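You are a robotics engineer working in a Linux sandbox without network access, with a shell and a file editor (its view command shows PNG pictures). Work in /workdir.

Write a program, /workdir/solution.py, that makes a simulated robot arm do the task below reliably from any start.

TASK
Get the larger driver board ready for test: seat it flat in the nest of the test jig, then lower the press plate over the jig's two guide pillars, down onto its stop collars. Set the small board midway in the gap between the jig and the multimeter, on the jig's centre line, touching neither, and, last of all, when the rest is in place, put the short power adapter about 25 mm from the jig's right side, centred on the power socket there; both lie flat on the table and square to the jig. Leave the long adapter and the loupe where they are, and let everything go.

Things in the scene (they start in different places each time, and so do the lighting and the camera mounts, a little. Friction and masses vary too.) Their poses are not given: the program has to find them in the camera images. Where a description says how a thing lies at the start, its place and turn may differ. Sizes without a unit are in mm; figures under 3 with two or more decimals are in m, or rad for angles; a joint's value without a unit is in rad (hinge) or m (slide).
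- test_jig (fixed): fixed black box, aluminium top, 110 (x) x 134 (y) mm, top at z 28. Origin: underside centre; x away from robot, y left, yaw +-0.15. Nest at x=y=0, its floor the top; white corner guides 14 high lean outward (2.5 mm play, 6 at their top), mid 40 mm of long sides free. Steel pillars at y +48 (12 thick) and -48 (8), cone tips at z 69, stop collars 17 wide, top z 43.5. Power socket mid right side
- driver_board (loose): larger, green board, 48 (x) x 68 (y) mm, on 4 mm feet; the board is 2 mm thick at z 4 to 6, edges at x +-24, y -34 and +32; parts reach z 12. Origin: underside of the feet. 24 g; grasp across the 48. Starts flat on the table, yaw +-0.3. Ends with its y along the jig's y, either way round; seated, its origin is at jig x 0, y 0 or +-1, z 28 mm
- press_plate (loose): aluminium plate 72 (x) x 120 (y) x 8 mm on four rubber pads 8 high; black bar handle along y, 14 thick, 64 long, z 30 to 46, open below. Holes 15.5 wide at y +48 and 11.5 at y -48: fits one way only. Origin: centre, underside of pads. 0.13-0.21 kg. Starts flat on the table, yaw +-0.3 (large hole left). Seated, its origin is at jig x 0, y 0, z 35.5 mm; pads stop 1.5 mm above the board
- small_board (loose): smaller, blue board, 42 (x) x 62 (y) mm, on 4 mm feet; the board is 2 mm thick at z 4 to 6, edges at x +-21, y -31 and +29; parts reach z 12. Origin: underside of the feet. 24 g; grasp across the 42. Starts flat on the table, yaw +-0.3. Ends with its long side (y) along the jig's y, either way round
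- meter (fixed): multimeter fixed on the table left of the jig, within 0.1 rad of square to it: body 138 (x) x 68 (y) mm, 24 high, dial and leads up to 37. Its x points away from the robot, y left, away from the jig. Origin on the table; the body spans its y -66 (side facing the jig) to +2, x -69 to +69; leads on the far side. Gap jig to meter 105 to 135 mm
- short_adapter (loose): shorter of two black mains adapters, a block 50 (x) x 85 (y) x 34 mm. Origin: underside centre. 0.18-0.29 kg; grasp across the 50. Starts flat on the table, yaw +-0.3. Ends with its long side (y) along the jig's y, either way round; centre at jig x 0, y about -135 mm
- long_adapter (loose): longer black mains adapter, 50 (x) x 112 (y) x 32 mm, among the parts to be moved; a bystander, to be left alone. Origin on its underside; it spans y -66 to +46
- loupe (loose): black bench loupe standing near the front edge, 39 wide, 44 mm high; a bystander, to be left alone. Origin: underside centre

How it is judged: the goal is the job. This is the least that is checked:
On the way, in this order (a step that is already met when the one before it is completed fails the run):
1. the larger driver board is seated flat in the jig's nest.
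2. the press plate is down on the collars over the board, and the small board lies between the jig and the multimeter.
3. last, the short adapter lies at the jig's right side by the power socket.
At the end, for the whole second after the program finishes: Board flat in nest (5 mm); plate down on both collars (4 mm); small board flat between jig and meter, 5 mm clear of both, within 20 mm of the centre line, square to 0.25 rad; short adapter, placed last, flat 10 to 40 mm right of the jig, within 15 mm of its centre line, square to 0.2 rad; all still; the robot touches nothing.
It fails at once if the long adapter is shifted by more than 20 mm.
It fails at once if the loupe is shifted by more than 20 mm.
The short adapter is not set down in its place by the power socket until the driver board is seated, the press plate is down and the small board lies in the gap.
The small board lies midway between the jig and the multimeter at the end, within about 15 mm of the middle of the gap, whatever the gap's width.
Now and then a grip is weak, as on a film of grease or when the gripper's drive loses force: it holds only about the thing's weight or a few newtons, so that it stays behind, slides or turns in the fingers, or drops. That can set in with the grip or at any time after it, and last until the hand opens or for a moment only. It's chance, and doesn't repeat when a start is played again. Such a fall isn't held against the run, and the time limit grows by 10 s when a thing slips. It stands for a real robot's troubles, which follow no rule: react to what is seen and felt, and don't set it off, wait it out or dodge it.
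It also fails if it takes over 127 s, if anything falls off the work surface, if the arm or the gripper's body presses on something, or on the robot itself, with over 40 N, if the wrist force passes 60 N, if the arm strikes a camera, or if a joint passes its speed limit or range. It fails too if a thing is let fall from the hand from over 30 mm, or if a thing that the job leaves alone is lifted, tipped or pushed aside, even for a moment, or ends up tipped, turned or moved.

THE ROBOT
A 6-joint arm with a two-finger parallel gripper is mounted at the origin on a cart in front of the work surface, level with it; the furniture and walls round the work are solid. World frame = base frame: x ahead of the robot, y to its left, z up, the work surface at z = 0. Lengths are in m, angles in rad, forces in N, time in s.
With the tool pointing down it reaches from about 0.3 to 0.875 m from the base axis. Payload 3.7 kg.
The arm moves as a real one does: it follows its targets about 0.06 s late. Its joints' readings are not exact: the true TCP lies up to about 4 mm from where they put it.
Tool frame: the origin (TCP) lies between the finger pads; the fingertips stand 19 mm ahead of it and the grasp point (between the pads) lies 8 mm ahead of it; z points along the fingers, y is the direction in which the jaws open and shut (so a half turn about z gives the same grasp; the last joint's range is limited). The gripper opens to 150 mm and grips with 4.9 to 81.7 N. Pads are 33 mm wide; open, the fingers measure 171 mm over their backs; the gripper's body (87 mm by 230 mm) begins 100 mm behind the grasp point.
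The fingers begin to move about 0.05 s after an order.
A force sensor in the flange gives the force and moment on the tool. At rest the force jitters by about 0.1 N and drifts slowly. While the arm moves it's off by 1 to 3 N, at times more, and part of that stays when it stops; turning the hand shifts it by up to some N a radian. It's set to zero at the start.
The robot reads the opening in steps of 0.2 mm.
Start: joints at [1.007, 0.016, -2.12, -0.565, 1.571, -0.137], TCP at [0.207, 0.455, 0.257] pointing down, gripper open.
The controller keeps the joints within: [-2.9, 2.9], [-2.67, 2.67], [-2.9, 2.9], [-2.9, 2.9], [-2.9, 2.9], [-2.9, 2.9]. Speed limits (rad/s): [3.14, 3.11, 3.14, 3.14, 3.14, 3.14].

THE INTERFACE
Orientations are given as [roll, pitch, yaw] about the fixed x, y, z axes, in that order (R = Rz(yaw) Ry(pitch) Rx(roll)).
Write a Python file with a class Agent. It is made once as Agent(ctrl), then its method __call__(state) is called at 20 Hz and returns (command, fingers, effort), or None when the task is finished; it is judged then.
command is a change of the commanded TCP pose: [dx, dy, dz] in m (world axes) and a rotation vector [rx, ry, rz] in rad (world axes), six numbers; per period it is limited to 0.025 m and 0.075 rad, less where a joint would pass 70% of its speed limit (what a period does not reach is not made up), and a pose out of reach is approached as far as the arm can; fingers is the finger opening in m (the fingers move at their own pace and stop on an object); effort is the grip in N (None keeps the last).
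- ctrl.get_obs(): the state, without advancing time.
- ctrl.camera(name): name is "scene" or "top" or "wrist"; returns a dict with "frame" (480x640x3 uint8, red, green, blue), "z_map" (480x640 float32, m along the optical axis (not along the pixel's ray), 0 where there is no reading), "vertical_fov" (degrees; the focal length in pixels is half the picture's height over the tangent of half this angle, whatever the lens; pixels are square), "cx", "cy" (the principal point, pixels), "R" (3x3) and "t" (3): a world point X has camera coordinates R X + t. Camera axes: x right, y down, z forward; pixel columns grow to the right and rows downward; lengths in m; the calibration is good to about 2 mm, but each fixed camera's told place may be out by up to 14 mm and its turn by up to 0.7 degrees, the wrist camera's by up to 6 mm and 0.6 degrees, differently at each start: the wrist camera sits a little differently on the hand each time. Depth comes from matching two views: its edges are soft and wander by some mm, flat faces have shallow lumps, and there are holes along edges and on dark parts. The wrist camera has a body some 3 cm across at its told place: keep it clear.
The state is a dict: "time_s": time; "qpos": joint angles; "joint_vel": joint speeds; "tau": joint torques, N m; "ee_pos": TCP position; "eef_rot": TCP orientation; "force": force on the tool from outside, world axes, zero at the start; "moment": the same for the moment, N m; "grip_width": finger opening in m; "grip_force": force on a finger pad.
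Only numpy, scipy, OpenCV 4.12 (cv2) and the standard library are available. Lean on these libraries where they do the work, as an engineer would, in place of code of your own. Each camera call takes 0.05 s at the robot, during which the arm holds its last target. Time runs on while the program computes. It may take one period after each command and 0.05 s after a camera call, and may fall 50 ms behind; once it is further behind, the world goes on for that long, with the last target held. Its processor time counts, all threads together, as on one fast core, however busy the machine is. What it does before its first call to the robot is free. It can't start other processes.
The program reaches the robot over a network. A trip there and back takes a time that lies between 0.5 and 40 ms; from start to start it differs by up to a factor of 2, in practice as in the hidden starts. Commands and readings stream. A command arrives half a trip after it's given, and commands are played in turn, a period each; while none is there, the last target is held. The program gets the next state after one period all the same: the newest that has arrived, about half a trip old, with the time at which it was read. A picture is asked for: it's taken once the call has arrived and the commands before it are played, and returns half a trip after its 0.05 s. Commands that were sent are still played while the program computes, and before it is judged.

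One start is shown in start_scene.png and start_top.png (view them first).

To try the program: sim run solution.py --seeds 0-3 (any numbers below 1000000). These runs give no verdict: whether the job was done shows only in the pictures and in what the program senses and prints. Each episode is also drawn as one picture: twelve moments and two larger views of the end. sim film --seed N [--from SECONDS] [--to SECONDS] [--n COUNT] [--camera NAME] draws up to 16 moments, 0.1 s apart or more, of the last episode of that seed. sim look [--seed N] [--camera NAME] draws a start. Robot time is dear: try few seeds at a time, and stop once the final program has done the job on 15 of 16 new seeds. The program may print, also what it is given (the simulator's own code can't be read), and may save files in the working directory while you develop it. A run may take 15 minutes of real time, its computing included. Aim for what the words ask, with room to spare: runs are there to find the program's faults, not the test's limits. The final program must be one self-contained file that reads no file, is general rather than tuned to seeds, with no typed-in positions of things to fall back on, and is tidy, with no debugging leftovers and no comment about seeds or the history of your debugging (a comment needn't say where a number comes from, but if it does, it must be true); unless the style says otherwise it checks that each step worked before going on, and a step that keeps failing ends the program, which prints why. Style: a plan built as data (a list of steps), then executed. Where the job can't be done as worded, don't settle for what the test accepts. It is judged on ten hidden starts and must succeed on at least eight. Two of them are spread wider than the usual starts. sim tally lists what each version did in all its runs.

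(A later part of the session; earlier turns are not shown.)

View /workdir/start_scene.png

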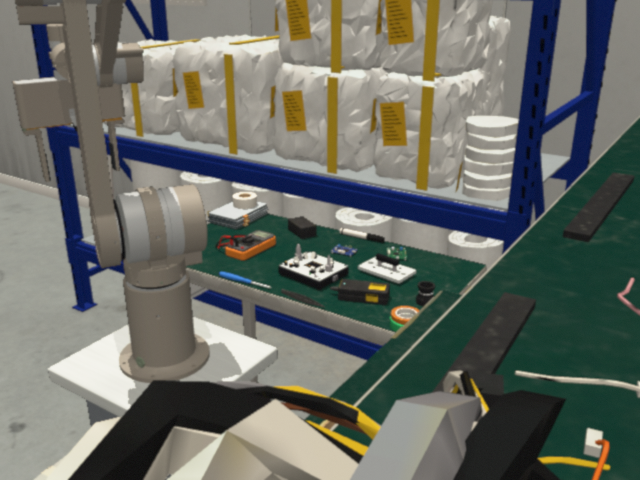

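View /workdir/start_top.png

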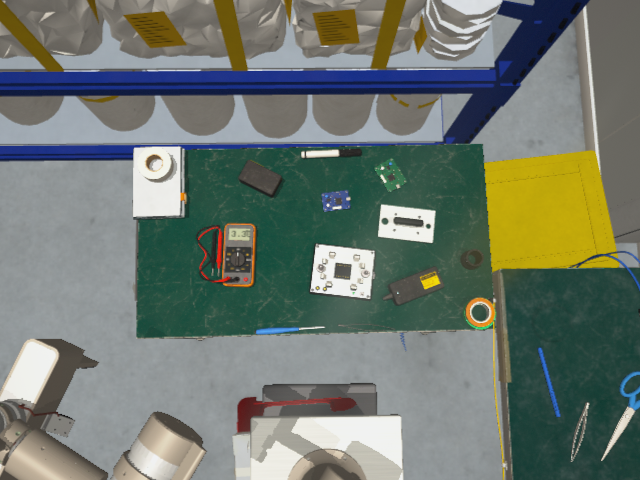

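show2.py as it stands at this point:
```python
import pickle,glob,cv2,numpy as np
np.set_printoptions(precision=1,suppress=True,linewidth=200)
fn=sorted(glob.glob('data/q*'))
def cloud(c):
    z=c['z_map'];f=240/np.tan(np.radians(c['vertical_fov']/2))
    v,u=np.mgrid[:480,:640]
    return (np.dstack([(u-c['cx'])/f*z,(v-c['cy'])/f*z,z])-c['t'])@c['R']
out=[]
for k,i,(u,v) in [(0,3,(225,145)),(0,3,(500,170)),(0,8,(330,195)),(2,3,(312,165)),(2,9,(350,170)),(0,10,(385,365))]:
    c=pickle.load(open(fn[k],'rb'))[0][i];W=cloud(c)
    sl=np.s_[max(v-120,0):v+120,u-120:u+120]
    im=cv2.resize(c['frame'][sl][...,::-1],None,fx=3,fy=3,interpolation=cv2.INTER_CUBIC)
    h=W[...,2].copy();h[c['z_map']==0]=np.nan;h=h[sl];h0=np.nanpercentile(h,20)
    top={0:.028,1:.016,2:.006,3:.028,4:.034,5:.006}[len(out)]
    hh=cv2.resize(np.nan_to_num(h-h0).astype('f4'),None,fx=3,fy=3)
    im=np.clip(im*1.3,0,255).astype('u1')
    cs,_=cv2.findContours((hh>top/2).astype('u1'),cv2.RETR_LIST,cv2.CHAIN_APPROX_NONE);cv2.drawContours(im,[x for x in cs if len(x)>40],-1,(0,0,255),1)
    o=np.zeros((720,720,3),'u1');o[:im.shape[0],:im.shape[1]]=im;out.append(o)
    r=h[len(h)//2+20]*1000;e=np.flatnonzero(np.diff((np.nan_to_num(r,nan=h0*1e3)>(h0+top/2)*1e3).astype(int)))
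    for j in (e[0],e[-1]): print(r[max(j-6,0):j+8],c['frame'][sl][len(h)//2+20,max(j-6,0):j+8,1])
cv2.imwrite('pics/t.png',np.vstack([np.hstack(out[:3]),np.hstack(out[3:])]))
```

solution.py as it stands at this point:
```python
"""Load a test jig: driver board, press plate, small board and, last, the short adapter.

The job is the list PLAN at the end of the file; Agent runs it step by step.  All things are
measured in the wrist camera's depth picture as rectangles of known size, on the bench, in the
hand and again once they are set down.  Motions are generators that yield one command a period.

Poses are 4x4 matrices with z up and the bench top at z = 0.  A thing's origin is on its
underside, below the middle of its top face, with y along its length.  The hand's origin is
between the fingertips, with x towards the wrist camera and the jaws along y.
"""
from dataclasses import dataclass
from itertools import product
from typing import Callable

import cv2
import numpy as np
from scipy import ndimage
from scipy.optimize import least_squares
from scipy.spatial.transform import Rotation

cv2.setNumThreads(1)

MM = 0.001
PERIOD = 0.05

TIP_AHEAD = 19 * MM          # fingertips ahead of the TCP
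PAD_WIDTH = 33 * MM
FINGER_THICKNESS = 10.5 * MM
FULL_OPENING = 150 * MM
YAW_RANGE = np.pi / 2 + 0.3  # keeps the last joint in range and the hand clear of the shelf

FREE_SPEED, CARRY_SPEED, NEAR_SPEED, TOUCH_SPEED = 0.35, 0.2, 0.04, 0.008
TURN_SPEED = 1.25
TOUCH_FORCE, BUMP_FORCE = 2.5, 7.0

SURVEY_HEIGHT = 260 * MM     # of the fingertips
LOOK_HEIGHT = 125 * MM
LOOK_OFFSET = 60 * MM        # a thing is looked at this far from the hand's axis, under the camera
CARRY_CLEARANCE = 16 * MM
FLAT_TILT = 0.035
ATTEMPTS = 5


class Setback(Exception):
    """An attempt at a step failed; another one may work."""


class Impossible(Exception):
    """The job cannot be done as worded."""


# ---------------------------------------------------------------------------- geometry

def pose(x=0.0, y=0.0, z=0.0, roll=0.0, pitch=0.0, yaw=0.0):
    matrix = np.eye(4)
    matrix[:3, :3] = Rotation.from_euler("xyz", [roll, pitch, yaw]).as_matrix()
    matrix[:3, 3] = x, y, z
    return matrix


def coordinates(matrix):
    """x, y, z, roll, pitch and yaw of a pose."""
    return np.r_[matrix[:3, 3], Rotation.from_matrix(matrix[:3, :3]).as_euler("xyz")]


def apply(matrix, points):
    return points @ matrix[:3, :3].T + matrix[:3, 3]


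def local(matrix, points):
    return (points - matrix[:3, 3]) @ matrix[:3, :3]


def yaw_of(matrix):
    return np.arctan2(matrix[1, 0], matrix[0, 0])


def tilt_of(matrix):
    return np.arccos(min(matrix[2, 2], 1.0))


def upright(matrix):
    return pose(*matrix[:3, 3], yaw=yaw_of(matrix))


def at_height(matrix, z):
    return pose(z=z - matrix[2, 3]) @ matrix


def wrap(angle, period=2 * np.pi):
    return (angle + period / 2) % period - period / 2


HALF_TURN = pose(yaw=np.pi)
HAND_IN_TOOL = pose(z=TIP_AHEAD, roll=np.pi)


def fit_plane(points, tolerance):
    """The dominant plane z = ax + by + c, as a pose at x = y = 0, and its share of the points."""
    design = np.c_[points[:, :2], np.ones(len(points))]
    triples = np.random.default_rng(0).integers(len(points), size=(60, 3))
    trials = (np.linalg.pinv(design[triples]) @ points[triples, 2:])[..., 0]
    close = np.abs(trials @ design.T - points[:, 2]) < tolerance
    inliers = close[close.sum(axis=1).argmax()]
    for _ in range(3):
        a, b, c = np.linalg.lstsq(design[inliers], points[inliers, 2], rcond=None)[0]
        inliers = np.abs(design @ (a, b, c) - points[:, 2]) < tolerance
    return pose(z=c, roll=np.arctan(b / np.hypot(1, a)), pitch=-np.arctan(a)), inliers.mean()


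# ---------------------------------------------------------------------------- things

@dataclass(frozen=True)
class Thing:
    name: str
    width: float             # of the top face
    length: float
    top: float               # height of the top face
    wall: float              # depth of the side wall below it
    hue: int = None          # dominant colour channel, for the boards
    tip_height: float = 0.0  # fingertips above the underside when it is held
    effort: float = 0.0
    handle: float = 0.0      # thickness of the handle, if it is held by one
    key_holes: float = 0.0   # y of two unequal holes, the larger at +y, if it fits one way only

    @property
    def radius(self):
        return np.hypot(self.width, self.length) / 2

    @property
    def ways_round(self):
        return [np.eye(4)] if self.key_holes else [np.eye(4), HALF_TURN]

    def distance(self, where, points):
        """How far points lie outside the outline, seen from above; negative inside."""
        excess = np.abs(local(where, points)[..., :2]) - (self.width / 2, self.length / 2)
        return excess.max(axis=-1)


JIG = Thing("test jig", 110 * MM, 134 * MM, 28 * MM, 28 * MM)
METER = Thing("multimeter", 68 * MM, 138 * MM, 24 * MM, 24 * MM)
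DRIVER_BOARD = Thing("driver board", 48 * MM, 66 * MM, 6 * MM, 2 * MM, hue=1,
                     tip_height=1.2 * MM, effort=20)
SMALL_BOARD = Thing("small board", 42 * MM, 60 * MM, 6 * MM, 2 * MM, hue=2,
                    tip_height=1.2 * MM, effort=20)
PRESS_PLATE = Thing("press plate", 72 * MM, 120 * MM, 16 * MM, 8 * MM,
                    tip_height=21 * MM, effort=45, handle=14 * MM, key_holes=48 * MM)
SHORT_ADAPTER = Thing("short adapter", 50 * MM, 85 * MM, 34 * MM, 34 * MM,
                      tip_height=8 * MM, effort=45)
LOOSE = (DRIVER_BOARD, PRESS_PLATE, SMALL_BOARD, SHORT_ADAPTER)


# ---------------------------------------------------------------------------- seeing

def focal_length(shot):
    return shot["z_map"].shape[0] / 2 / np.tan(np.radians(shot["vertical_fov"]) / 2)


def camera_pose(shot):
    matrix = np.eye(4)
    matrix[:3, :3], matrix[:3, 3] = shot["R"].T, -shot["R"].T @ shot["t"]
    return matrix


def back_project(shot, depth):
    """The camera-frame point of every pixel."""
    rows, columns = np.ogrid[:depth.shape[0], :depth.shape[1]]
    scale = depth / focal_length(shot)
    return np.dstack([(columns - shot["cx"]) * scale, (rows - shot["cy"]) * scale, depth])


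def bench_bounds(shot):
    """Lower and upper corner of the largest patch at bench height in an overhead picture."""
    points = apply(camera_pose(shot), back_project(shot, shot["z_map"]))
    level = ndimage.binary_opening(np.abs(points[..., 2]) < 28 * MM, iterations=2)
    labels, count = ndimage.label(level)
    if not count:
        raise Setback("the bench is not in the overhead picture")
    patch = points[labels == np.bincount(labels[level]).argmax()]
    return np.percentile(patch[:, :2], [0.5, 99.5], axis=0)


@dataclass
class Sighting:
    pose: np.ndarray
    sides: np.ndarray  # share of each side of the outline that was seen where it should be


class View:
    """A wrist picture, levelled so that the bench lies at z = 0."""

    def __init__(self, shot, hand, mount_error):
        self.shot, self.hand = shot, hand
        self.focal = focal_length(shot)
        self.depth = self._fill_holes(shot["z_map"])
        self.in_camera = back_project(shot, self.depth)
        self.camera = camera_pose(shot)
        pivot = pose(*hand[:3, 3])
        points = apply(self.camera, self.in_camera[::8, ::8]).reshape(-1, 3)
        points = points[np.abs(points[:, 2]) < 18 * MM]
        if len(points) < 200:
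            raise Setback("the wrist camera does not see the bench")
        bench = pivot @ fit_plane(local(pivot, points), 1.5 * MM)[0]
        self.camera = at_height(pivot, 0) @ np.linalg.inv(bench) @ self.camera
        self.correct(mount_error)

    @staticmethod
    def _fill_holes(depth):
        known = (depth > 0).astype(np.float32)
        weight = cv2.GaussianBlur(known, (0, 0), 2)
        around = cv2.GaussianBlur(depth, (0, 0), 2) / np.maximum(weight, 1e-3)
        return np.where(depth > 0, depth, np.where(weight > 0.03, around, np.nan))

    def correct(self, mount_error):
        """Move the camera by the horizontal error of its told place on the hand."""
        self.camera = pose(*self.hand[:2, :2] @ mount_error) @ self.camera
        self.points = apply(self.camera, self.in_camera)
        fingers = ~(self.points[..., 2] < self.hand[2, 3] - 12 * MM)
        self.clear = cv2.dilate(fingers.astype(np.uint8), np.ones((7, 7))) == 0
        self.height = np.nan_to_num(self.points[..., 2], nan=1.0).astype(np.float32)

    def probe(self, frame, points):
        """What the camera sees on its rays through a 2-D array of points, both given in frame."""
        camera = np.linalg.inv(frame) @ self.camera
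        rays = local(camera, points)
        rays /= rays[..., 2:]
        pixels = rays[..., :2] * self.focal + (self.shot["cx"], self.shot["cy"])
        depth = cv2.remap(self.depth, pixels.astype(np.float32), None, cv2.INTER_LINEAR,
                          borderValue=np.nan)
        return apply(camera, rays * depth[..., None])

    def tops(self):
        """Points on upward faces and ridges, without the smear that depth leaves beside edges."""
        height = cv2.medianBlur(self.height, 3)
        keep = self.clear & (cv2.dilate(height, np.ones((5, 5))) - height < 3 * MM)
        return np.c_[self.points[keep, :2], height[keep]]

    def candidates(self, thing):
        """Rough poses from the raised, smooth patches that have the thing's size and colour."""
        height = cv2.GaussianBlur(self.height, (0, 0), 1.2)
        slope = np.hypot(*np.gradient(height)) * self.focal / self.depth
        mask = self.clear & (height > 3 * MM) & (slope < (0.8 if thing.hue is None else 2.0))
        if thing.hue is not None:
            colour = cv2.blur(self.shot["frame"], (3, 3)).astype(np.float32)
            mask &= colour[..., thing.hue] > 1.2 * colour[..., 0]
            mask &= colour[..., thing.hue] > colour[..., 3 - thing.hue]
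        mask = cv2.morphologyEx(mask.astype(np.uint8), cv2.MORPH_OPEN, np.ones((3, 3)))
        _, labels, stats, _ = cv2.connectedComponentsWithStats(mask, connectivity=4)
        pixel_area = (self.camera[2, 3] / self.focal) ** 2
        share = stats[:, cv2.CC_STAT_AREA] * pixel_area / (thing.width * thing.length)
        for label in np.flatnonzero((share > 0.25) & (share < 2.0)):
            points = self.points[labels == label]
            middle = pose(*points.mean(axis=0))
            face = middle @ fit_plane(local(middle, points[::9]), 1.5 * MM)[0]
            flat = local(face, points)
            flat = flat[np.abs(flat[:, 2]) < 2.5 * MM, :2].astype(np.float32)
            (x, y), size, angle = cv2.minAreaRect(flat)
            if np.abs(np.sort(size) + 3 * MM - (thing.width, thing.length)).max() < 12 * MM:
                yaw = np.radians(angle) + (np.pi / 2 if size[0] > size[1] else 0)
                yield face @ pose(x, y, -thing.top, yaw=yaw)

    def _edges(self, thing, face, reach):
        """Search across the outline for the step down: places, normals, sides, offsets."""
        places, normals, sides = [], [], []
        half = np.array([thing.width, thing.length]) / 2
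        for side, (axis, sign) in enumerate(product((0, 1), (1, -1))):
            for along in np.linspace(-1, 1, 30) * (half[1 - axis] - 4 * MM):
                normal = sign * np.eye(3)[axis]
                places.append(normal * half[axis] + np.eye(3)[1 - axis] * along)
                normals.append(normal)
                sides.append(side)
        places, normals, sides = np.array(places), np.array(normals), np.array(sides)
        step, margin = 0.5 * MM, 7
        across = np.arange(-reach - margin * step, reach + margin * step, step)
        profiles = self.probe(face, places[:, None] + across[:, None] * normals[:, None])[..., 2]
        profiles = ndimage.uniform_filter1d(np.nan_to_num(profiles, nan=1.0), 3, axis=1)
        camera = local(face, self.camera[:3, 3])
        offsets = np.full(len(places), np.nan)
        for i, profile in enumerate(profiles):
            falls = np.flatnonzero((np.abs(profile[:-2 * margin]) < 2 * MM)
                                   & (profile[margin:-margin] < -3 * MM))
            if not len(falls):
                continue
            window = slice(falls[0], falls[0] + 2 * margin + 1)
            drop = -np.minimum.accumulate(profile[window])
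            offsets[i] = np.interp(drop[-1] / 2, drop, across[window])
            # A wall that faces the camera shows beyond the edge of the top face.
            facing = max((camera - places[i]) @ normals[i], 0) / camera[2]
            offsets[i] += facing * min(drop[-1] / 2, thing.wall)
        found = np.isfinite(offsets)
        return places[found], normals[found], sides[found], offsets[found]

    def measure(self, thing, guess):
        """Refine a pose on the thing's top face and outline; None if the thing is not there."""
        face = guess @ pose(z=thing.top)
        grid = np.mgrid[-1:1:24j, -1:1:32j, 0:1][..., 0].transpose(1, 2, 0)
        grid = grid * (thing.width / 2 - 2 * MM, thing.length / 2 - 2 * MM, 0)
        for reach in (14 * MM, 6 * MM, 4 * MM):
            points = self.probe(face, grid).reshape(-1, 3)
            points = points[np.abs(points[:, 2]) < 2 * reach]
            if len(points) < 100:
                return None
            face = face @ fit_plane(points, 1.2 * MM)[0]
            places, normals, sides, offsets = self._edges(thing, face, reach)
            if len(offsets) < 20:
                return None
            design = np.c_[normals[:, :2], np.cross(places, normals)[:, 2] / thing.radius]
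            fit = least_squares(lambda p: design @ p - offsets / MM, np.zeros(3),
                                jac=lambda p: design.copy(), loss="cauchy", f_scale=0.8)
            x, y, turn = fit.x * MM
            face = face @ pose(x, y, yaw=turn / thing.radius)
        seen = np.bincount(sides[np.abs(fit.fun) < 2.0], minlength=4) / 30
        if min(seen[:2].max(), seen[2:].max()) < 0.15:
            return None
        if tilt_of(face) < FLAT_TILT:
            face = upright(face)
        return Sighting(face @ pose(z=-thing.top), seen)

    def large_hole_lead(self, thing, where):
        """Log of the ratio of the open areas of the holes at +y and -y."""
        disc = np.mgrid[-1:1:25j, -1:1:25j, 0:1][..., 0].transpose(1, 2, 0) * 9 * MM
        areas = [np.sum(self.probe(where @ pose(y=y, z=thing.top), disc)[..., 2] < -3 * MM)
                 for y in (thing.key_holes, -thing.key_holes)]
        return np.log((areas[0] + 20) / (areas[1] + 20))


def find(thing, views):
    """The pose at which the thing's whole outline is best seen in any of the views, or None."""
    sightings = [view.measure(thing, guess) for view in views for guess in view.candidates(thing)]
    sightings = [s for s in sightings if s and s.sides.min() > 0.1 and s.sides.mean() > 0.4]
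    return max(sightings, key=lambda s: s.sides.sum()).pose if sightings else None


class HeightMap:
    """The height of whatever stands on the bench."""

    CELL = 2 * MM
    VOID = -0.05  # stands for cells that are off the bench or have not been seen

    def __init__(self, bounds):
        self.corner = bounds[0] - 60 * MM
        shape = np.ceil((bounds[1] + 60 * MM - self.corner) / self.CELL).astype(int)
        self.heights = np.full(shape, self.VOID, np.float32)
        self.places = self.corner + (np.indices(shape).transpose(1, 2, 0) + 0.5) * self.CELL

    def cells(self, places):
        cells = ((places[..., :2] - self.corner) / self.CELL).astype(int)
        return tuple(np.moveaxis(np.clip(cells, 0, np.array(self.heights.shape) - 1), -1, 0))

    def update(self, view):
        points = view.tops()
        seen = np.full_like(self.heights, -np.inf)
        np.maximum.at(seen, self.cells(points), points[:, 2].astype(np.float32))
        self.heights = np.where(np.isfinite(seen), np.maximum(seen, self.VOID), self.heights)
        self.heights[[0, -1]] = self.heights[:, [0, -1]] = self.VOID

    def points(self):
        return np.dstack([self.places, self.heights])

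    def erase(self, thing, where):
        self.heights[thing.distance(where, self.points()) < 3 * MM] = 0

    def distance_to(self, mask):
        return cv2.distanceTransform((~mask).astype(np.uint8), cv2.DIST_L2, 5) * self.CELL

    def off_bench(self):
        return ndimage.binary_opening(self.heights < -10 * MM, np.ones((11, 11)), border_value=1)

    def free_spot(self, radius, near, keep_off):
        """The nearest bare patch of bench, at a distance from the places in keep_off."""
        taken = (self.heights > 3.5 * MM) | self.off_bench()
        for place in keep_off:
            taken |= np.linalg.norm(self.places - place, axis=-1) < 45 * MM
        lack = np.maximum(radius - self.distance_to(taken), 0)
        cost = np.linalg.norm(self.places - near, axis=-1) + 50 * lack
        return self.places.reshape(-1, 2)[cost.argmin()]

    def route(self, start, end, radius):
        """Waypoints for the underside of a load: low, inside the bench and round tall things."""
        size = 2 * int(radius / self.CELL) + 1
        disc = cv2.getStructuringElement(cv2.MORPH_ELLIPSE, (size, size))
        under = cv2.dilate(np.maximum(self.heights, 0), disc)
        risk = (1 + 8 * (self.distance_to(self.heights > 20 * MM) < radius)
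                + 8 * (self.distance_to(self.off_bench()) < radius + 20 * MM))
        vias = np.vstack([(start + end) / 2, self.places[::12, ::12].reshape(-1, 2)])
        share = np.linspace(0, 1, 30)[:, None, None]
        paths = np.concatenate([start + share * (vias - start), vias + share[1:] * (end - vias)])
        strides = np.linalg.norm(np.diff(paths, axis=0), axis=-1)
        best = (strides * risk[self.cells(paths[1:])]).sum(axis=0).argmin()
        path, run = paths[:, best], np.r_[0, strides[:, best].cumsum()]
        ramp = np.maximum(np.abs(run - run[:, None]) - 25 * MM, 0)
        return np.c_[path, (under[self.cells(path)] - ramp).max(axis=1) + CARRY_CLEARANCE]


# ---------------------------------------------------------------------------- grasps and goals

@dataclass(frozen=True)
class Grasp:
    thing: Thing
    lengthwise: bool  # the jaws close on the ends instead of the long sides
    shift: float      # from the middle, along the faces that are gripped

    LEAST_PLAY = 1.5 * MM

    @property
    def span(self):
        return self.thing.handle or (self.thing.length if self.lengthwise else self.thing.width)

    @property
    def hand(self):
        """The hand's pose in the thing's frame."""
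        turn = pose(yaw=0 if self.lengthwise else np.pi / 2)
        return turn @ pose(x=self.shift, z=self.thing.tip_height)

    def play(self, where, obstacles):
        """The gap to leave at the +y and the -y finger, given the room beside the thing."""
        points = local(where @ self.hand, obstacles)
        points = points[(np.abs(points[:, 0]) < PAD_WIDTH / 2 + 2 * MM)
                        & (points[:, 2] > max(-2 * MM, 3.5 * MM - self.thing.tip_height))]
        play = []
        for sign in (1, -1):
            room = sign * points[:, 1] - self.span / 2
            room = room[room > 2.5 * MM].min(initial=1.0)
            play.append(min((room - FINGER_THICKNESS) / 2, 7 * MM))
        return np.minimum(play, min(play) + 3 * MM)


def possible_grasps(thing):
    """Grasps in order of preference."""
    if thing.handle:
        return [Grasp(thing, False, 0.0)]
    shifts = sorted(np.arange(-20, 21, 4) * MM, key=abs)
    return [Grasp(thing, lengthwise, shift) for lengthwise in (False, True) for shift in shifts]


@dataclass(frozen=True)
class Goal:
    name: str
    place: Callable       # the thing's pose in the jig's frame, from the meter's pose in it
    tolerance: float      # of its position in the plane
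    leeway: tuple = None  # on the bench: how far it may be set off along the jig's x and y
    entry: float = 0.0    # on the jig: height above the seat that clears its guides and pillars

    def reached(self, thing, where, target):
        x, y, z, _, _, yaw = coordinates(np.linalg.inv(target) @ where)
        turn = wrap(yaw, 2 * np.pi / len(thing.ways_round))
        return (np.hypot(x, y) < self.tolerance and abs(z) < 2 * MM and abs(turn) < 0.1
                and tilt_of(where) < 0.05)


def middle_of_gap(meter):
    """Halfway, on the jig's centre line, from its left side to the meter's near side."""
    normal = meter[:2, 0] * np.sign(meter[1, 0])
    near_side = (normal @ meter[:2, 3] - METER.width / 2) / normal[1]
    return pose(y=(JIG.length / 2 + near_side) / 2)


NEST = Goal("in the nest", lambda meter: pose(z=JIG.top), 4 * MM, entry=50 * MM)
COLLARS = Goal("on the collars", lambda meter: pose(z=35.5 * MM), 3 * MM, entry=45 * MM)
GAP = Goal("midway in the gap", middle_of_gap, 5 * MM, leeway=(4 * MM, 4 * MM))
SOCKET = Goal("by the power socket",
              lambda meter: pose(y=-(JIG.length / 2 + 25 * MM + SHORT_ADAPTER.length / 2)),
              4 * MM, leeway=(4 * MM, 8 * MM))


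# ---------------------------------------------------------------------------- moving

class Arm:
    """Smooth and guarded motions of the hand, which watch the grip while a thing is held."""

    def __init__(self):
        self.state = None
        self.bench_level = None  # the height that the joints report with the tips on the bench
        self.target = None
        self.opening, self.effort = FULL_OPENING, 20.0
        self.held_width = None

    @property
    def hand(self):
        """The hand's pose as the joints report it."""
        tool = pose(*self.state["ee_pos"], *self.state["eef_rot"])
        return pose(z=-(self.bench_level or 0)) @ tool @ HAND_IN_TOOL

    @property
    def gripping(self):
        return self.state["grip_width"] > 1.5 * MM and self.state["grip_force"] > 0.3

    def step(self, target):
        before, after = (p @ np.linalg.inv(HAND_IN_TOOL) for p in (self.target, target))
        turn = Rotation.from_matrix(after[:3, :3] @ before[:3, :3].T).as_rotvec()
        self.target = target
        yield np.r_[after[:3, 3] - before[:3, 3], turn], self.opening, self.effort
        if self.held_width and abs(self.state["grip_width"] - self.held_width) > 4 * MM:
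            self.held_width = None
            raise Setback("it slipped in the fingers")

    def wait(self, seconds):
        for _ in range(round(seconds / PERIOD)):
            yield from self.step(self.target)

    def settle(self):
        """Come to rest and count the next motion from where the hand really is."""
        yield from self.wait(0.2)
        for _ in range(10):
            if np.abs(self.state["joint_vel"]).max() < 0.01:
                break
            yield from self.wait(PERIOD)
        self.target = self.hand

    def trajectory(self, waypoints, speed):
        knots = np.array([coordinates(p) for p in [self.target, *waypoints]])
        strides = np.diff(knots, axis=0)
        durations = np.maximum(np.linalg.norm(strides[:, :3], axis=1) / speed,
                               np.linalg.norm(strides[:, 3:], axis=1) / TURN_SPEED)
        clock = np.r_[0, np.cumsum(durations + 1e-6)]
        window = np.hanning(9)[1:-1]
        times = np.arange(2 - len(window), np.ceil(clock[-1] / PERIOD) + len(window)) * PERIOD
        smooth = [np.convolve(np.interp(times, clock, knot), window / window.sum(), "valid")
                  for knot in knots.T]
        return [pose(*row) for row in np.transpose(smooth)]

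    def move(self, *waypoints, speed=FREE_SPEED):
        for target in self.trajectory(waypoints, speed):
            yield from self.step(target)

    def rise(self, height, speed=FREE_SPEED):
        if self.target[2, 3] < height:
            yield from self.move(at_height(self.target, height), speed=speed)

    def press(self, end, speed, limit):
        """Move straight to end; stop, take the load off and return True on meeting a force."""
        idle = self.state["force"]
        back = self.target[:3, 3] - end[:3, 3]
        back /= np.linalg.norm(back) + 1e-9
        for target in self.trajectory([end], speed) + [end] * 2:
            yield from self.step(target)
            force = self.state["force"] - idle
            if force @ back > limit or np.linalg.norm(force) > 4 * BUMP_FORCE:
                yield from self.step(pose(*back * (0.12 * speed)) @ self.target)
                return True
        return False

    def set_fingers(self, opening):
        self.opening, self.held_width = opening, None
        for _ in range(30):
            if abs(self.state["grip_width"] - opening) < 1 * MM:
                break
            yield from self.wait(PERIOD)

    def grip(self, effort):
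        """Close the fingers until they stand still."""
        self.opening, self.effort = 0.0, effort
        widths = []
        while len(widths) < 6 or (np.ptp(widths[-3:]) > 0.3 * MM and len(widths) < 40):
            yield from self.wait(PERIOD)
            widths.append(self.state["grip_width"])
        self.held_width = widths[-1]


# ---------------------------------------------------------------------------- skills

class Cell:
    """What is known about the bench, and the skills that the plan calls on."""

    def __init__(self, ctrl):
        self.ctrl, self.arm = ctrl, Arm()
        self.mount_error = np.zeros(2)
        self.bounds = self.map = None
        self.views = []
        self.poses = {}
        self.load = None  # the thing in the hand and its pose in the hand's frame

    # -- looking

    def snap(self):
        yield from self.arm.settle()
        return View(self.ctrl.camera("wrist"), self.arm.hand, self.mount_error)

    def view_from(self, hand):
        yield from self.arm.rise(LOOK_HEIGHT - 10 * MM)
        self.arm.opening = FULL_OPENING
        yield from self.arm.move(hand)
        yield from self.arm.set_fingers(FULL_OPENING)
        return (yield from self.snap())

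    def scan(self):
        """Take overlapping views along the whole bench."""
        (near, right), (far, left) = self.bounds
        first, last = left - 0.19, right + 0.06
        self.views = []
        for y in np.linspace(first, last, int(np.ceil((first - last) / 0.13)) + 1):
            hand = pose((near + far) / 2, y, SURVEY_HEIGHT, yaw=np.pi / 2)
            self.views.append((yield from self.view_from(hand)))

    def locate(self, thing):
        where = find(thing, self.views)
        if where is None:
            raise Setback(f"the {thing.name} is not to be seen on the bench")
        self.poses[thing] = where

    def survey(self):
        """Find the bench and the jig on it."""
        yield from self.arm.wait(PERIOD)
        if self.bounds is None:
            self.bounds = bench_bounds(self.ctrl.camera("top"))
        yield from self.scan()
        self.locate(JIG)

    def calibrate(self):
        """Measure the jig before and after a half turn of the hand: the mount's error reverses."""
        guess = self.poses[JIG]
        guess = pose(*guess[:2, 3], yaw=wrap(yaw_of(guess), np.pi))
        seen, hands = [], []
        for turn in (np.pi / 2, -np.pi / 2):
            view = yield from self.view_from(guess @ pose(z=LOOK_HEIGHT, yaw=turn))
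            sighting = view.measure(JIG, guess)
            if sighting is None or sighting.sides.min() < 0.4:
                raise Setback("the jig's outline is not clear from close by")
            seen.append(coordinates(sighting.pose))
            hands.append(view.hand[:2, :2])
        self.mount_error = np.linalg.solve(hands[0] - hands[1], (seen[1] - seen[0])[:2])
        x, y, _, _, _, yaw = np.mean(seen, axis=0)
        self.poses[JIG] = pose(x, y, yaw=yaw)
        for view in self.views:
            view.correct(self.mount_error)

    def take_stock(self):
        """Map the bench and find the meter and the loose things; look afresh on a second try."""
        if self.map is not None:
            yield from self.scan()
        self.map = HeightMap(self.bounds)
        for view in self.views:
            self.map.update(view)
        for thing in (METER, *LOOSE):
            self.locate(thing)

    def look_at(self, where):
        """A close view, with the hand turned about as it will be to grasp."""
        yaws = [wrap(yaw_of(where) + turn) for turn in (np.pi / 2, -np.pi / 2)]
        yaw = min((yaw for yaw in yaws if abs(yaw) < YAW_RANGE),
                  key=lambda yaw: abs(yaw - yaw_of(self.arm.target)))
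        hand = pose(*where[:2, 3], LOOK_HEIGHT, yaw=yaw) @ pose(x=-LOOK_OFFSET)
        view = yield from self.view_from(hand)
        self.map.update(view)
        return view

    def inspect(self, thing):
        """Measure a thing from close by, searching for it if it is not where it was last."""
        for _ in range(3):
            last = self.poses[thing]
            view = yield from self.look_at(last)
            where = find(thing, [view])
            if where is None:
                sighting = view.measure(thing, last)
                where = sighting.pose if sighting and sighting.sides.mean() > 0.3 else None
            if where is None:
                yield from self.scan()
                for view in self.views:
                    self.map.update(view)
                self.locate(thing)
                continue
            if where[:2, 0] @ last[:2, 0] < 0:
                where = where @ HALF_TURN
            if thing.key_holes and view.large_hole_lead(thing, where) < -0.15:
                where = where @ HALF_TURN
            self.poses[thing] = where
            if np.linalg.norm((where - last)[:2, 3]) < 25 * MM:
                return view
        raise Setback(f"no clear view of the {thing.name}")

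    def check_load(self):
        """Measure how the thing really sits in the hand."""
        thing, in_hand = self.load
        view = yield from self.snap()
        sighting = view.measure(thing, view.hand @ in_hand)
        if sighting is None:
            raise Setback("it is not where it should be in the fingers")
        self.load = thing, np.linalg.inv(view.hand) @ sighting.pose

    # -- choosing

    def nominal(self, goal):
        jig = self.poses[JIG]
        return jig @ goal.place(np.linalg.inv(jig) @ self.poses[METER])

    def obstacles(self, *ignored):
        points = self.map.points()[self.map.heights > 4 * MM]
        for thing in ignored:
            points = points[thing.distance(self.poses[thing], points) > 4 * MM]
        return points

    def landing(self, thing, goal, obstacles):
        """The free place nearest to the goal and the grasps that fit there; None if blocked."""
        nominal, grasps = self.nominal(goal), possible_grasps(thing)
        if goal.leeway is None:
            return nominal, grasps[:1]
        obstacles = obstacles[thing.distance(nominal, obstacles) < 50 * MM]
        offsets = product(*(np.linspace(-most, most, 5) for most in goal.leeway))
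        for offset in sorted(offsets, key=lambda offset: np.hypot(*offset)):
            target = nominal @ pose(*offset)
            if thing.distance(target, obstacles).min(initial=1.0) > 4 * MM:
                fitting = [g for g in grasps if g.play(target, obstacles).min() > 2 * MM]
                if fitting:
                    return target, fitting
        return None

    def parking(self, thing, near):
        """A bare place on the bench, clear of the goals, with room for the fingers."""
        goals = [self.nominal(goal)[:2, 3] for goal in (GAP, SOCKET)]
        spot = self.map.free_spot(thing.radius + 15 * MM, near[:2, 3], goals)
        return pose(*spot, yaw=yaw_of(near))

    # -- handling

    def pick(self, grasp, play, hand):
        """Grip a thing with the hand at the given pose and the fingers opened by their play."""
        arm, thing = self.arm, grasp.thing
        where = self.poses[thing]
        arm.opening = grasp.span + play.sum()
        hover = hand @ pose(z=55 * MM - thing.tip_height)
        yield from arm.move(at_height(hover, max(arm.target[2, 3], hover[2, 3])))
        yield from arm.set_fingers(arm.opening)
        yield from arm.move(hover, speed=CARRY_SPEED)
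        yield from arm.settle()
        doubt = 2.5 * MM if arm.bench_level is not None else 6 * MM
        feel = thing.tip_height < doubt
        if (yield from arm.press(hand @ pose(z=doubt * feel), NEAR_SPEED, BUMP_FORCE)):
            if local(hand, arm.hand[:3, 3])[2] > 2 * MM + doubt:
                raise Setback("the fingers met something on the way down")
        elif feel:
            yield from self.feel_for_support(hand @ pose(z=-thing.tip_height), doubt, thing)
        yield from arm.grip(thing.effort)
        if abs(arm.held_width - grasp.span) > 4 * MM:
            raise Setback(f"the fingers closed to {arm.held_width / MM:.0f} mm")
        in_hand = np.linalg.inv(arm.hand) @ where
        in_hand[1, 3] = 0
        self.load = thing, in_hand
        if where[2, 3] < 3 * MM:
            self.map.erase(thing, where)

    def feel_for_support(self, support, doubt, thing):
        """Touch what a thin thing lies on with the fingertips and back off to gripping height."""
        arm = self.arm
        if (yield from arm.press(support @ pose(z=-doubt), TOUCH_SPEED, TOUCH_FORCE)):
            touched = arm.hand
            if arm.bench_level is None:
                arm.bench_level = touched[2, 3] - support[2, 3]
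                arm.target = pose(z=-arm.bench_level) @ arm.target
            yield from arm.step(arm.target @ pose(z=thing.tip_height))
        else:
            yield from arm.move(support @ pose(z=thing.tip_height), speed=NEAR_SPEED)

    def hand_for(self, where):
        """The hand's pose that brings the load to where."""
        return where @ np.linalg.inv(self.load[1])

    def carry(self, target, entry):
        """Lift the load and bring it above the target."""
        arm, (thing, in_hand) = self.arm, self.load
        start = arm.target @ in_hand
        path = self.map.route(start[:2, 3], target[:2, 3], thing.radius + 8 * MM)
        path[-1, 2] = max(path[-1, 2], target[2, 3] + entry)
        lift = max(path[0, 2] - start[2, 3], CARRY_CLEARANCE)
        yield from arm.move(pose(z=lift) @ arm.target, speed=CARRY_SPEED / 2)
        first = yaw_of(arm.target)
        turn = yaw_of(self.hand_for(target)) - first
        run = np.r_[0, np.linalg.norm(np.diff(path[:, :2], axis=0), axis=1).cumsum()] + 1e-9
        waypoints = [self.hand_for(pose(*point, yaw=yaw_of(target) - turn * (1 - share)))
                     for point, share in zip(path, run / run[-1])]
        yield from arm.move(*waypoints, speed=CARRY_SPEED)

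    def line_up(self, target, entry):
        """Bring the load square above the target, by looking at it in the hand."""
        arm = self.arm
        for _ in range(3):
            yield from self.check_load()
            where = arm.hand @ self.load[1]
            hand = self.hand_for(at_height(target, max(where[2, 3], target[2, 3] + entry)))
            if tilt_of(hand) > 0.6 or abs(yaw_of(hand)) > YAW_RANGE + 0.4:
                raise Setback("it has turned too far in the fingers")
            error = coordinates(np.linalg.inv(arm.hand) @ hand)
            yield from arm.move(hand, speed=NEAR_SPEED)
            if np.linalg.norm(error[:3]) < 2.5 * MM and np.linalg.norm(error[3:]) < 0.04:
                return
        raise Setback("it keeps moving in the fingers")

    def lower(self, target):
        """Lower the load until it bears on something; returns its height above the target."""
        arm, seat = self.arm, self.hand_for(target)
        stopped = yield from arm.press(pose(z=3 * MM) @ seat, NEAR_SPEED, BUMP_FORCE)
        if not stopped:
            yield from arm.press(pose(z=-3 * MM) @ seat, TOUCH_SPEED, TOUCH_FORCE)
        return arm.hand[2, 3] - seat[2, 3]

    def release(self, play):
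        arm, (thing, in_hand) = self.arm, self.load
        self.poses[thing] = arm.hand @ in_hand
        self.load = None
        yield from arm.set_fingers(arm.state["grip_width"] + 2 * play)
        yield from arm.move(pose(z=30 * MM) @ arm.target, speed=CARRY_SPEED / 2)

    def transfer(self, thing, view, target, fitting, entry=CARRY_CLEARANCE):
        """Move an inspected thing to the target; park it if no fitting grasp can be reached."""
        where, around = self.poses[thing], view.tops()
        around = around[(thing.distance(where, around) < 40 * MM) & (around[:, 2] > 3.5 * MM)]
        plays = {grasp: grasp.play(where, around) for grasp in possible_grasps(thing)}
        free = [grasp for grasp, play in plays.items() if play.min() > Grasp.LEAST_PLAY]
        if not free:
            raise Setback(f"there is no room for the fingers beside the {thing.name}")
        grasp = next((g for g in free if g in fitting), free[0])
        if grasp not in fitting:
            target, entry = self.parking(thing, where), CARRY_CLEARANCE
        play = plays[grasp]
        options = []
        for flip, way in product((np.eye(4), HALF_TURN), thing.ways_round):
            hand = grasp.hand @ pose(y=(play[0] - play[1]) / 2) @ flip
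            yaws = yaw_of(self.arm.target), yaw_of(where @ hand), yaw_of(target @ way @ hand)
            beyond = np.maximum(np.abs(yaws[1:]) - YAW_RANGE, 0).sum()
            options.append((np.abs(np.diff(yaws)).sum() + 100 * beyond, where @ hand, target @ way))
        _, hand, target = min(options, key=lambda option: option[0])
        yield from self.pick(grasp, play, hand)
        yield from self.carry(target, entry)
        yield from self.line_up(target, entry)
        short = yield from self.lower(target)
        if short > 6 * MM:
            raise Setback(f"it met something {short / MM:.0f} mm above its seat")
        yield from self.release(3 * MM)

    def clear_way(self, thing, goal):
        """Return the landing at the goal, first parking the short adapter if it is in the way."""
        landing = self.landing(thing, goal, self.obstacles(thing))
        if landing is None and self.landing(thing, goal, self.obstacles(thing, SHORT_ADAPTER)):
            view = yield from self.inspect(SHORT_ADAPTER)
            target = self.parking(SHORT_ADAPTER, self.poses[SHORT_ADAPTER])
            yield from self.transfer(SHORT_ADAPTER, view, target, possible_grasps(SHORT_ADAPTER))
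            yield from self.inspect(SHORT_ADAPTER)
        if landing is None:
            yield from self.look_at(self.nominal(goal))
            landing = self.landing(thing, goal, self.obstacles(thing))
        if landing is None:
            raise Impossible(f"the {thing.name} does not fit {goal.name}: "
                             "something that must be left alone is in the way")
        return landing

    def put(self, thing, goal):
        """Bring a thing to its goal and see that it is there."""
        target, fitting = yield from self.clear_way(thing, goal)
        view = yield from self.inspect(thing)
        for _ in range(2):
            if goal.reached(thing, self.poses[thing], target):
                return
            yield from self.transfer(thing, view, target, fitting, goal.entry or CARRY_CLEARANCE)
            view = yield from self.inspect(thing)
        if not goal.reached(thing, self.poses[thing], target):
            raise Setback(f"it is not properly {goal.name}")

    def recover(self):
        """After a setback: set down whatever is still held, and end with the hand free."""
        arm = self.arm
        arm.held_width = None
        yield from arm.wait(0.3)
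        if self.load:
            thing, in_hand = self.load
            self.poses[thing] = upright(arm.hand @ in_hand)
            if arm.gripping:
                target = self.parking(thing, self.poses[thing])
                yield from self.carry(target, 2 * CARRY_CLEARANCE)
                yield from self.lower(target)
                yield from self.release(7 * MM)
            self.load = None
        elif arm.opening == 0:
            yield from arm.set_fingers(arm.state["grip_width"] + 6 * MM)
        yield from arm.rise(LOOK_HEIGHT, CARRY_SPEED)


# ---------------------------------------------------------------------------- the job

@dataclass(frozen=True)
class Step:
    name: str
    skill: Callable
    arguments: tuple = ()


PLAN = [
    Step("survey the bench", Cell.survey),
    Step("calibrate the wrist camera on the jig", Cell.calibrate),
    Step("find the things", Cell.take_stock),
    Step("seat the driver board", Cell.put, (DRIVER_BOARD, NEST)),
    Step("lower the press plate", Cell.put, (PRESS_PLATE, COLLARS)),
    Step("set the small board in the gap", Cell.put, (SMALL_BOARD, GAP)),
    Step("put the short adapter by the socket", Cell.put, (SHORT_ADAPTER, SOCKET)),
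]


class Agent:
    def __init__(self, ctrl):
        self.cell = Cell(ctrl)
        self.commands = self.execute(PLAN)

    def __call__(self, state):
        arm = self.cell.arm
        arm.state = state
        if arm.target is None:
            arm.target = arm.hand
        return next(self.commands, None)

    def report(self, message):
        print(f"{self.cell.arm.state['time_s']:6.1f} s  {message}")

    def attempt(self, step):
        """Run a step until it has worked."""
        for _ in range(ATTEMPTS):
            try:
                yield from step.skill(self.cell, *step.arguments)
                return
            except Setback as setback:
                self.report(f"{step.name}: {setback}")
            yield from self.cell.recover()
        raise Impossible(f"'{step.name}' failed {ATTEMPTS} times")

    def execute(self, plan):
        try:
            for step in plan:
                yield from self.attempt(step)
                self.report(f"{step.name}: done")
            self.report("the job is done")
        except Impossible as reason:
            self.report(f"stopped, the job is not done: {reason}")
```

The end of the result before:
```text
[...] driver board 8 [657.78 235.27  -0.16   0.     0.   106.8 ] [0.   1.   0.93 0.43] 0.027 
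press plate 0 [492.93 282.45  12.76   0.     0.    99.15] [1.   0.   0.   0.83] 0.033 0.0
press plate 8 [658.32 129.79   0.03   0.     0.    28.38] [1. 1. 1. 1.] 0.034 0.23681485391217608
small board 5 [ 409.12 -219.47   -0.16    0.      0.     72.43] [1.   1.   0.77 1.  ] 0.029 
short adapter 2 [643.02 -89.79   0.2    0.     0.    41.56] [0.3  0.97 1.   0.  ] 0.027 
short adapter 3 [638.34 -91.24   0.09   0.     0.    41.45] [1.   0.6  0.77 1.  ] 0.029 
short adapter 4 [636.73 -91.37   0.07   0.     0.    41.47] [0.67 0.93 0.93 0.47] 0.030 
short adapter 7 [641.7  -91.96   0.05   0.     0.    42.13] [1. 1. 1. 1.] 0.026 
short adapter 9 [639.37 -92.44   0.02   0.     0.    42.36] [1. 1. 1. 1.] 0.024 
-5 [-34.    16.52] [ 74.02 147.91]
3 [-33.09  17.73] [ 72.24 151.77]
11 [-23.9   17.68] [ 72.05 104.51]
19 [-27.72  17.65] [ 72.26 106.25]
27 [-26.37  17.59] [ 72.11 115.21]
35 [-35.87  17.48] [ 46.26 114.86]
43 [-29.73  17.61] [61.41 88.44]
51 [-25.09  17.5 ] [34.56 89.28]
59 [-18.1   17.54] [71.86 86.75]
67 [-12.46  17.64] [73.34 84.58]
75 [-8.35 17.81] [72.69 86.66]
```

```bash
cd /workdir; sed -i 's/offsets\[i\] += facing/offsets[i] -= facing/' solution.py
cat > off2.py <<'E'
import pickle,glob,time,numpy as np
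from solution import *
np.set_printoptions(precision=2,suppress=True,linewidth=200)
ims=[]
for fn in sorted(glob.glob('data/q*')):
    V,L=pickle.load(open(fn,'rb'))
    vs=[View(c,pose(*c['st']['ee_pos'],*c['st']['eef_rot'])@HAND_IN_TOOL,np.zeros(2)) for c in V if c['name']=='wrist']
    for th in (JIG,METER,*LOOSE):
        for i,v in enumerate(vs):
            for g in v.candidates(th):
                s=v.measure(th,g)
                if s and (th in(JIG,METER) or s.sides.min()>.7):
                    f=s.pose@pose(z=th.top);p,n,sd,o=v._edges(th,f,.012)
                    print(th.name,i,coordinates(s.pose)*[1e3,1e3,1e3,1,1,57.3],s.sides,[round(float(np.median(o[sd==k])*1e3),1) for k in range(4) if (sd==k).any()])
    m=HeightMap(bench_bounds(V[0]))
    for v in vs:m.update(v)
    ims.append(cv2.resize(cv2.applyColorMap(np.clip((m.heights[::-1,::-1]+.01)/.07*255,0,255).astype('u1'),cv2.COLORMAP_TURBO),None,fx=2,fy=2,interpolation=0)[:520,:870])
    if len(ims)==1:
        P=local(vs[3].hand,vs[3].points.reshape(-1,3))
        for z in range(2,90,8):
            m=(abs(P[:,2]*1e3-z)<3)&(P[:,1]>0)&(abs(P[:,0]-.0165)<.003)
            if m.sum()>20: print(z,np.percentile(P[m,1],[2,98])*1e3)
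cv2.imwrite('pics/t.png',np.vstack(ims))
E
OMP_NUM_THREADS=1 python3 off2.py
```

View /workdir/pics/t.png

```text
test jig 1 [433.75  64.41   0.24   0.     0.   171.35] [0.   0.97 0.17 1.  ] [-3.1, -0.2, -3.5, -0.3]
multimeter 0 [476.42 292.39   4.75   0.     0.    84.71] [0.9 0.  0.  0.9] [-0.3, -3.8, -5.6, -0.1]
press plate 1 [619.23  49.28   0.06   0.     0.    64.97] [1. 1. 1. 1.] [-0.2, -0.2, -0.3, -0.2]
press plate 8 [618.18  56.04   0.05   0.     0.    65.21] [1. 1. 1. 1.] [0.1, 0.0, -0.1, -0.0]
small board 5 [ 655.   -231.     -0.16    0.      0.     94.45] [1.   1.   0.87 1.  ] [-0.1, 0.0, -0.7, -0.2]
small board 6 [ 655.15 -231.07   -0.18    0.      0.     94.44] [1.   1.   0.77 1.  ] [0.2, 0.1, 0.2, 0.1]
short adapter 2 [572.85 -46.92  -0.03   0.     0.    40.4 ] [1. 1. 1. 1.] [-0.5, -0.3, -0.8, -0.5]
short adapter 3 [575.17 -43.85  -0.01   0.     0.    40.83] [1. 1. 1. 1.] [-0.8, -0.6, -0.7, -0.8]
short adapter 4 [574.6  -43.84   0.     0.     0.    40.68] [1. 1. 1. 1.] [-0.9, -0.9, -0.8, -0.6]
short adapter 9 [576.23 -44.    -0.01   0.     0.    40.22] [1. 1. 1. 1.] [-0.1, -0.1, -0.7, -0.4]
test jig 1 [464.71 -16.05   0.17   0.     0.   173.72] [0.   0.97 0.07 0.97] [-3.0, -0.3, -4.2, -0.2]
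test jig 2 [467.75 -17.16   0.12   0.     0.   173.74] [0.   0.97 0.13 0.97] [-4.5, -0.3, -3.3, -0.3]
test jig 3 [467.82 -18.98   0.16   0.     0.   174.1 ] [0.   0.97 0.93 0.03] [-3.3, -0.3, -0.3, -3.6]
test jig 4 [467.58 -18.88   0.13   0.     0.   173.9 ] [0.   0.97 0.97 0.  ] [-3.8, -0.2, -0.2, -3.9]
test jig 9 [468.2  -18.25   0.14   0.     0.   173.88] [0.   0.97 0.97 0.  ] [-3.7, -0.2, -0.5, -2.9]
multimeter 0 [477.89 206.88   4.78   0.     0.    79.7 ] [0.   0.9  0.   0.83] [-8.4, -0.1, -6.0, -0.2]
multimeter 7 [487.7  -17.82   4.27   0.     0.    -6.68] [0.47 0.   0.   0.87] [-0.1, -0.5, 0.0]
driver board 1 [567.87 -53.55  -0.28   0.     0.    10.38] [1.  1.  1.  0.8] [0.1, 0.0, -0.2, -0.3]
driver board 2 [571.49 -54.39  -0.23   0.     0.    10.25] [1.  1.  1.  0.8] [0.1, -0.1, 0.2, 0.2]
driver board 3 [570.62 -57.42  -0.15   0.     0.     9.85] [1.   1.   1.   0.83] [-0.3, -0.1, 0.1, 0.1]
driver board 4 [570.79 -57.46  -0.22   0.     0.    10.1 ] [1.  1.  1.  0.8] [-0.2, -0.2, 0.1, 0.3]
driver board 7 [570.94 -56.97  -0.25   0.     0.     9.77] [1.   0.97 0.83 0.83] [-0.0, 0.0, 0.1, -0.1]
driver board 9 [571.26 -57.1   -0.1    0.     0.     9.77] [1.  1.  1.  0.8] [0.1, 0.1, -0.3, -0.1]
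short adapter 5 [ 611.36 -265.95    0.01    0.      0.     33.45] [1.   0.93 0.93 1.  ] [-0.6, -0.7, -1.1, -0.6]
short adapter 6 [ 613.49 -265.64   -0.04    0.      0.     33.63] [1. 1. 1. 1.] [-0.6, -0.3, -0.9, -0.9]
test jig 1 [494.52  51.75   0.2    0.     0.     4.54] [0.97 0.07 1.   0.13] [-0.5, -2.7, -0.3, -3.2]
test jig 2 [493.44  48.95   0.17   0.     0.     4.48] [0.97 0.03 0.   0.97] [-0.3, -3.6, -3.1, -0.1]
test jig 3 [490.62  51.81   0.17   0.     0.     4.91] [0.07 0.97 0.   0.97] [-2.7, -0.3, -0.2]
test jig 9 [488.86  50.3    0.23   0.     0.     4.38] [0.9  0.   0.03 0.9 ] [-0.5, -2.6, -4.1, -0.4]
multimeter 0 [483.9  282.81   4.81   0.     0.    98.85] [0.87 0.   0.1  0.87] [-0.4, -4.3, -4.6, -0.2]
press plate 8 [658.1  130.27   0.05   0.     0.    28.34] [1. 1. 1. 1.] [-0.1, -0.0, 0.0, -0.1]
small board 5 [ 408.64 -219.27   -0.16    0.      0.     72.65] [1.   1.   0.77 1.  ] [0.1, 0.1, 0.2, 0.2]
short adapter 3 [640.08 -91.33   0.09   0.     0.    41.98] [1.  0.9 0.9 1. ] [-0.6, -0.8, -1.5, -0.5]
short adapter 7 [641.7  -91.96   0.05   0.     0.    42.13] [1. 1. 1. 1.] [-0.3, -0.4, -1.2, -0.5]
short adapter 9 [640.84 -92.13   0.05   0.     0.    41.44] [0.9 1.  1.  1. ] [-0.9, -0.6, -1.3, -0.7]
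```

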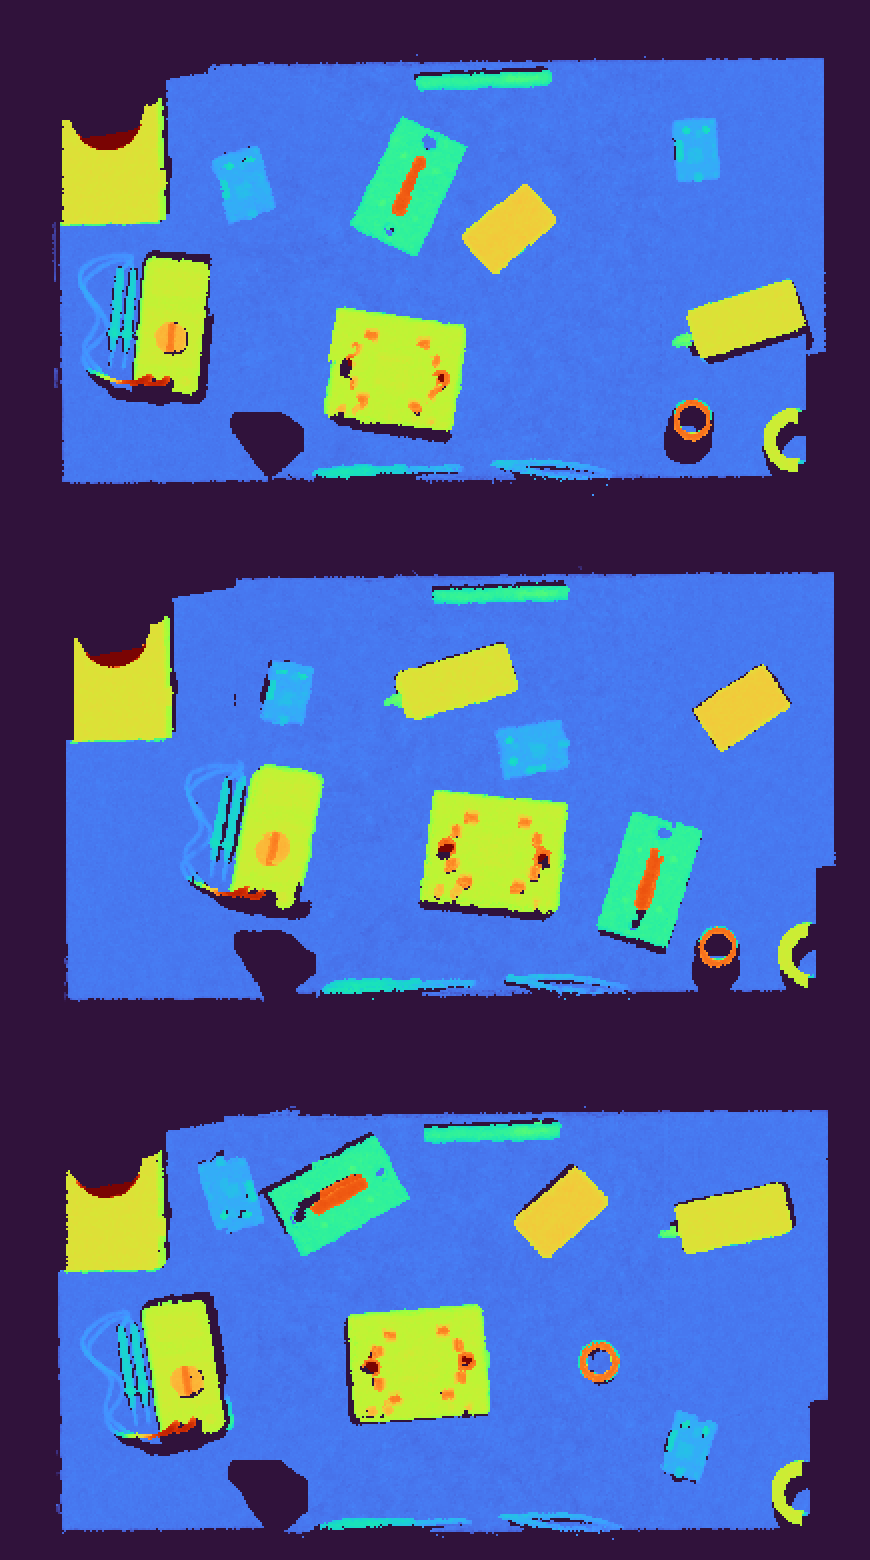

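```bash
cd /workdir; cat > off3.py <<'E'
import pickle,glob,time,numpy as np
from solution import *
np.set_printoptions(precision=1,suppress=True,linewidth=220)
fn=sorted(glob.glob('data/q*'))[2]
V,L=pickle.load(open(fn,'rb'))
vs=[View(c,pose(*c['st']['ee_pos'],*c['st']['eef_rot'])@HAND_IN_TOOL,np.zeros(2)) for c in V if c['name']=='wrist']
for th,i in ((JIG,1),(JIG,2),(METER,0)):
    v=vs[i];s=v.measure(th,next(v.candidates(th)));f=s.pose
    print(th.name,local(f,v.camera[:3,3])*1e3)
    for ax,h in ((0,th.width/2),(1,th.length/2)):
        for sg in (1,-1):
            a=np.arange(-8,6,1)*1e-3+h
            P=np.zeros((10,len(a),3));P[...,ax]=sg*a;P[...,1-ax]=np.linspace(.012,.022,10)[:,None];P[...,2]=th.top
            Q=np.nanmedian(v.probe(f,P),0)*1e3;print(ax,sg,Q[:,ax]*sg,'\n    ',Q[:,2])
v=vs[3];P=local(v.hand,v.points.reshape(-1,3))
for z in range(2,90,8):
    m=(abs(P[:,2]*1e3-z)<3)&(P[:,1]>0)&(abs(P[:,0]-.0165)<.003)
    if m.sum()>10: print(z,np.percentile(P[m,1],[2,98])*1e3)
E
python3 off3.py
```

```text
test jig [  7.7  27.5 304.7]
0 1 [47.  48.  49.  50.  51.  52.1 53.4 55.4 58.5 60.7 62.  63.1 64.2 65.3] 
     [28.2 28.  28.3 28.1 28.  27.5 25.4 19.9  7.4  0.9 -0.   0.1  0.  -0.2]
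0 -1 [47.  48.1 49.1 50.1 51.5 53.7 57.7 60.2 61.4 62.5 63.6 64.7 65.8 66.9] 
     [28.1 27.6 27.7 27.7 25.8 20.2  6.4  0.3 -0.2 -0.3 -0.1 -0.3 -0.  -0.1]
1 1 [59.  60.  61.  62.  63.1 64.1 65.5 67.2 70.  72.  73.2 74.4 75.4 76.6] 
     [28.2 27.9 28.2 28.3 27.5 26.9 24.5 19.7  7.   0.5 -0.1 -0.4 -0.3 -0.4]
1 -1 [59.  60.  61.1 62.4 64.3 68.7 73.2 75.4 76.6 77.7 78.9 79.9 81.1 82.1] 
     [27.9 27.9 27.8 26.9 24.  13.9  3.5  0.3  0.  -0.2 -0.4 -0.2 -0.4  0. ]
test jig [ 82.7 -53.6 304.6]
0 1 [47.  48.  49.  50.  50.9 51.8 52.6 53.6 54.4 55.  55.2 55.7 56.6 57.7] 
     [28.  28.1 28.1 27.9 27.2 26.3 24.6 23.9 22.1 18.   8.6  1.8 -0.  -0.2]
0 -1 [47.  47.8 49.  50.4 53.  60.  65.6 68.  69.  70.2 71.3 72.3 73.5 74.4] 
     [27.9 28.3 27.9 27.3 23.8 11.6  2.4 -0.4 -0.2 -0.2 -0.3 -0.1 -0.2  0.1]
1 1 [59.  60.2 61.1 62.2 64.9 71.2 76.4 78.3 79.2 80.4 81.6 82.7 83.8 84.7] 
     [28.1 27.6 27.8 27.4 23.4 11.   1.5 -0.4 -0.1 -0.2 -0.5 -0.5 -0.3  0. ]
1 -1 [59.  60.  61.  62.  63.  64.  65.1 66.2 67.6 69.2 70.5 71.7 72.8 73.9] 
     [27.8 28.  28.  28.1 27.6 27.6 25.6 23.3 15.5  4.3  0.3 -0.1 -0.  -0.2]
multimeter [ 44.  -23.  299.4]
0 1 [26.  27.  28.  29.  30.  30.9 31.8 32.8 33.8 34.6 35.4 36.3 37.4 38.5] 
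     [24.4 24.1 23.6 23.7 23.5 21.5 19.4 18.2 17.2 13.3  4.5 -2.9 -4.6 -4.9]
0 -1 [25.9 26.9 28.3 30.2 33.8 37.9 39.9 41.  42.2 43.3 44.3 45.5 46.5 47.5] 
     [24.3 24.3 22.8 19.4  9.8 -1.3 -4.5 -4.6 -4.8 -4.9 -4.6 -4.8 -4.7 -4.3]
1 1 [54.5 56.4 56.7 56.9 57.6 58.9 62.7 69.5 76.3 79.6 80.8 82.  83.  84.2] 
     [45.4 42.1 44.1 46.4 47.1 46.1 37.2 19.5  2.2 -4.4 -4.8 -5.  -4.6 -5. ]
1 -1 [61.1 62.1 63.  64.1 65.1 66.2 67.5 68.8 70.7 73.7 75.9 77.1 78.2 79.4] 
     [23.3 23.5 23.7 23.3 23.3 22.8 21.1 18.8 13.9  2.3 -3.9 -4.8 -4.8 -5. ]
2 [72.6 85.1]
10 [72.8 82.8]
18 [72.9 84.6]
26 [72.4 84.7]
34 [72.5 84.6]
42 [72.3 84.8]
50 [72.5 85.6]
58 [72.1 84.1]
66 [74.1 85.6]
74 [75.4 86.4]
82 [75.  85.1]
```

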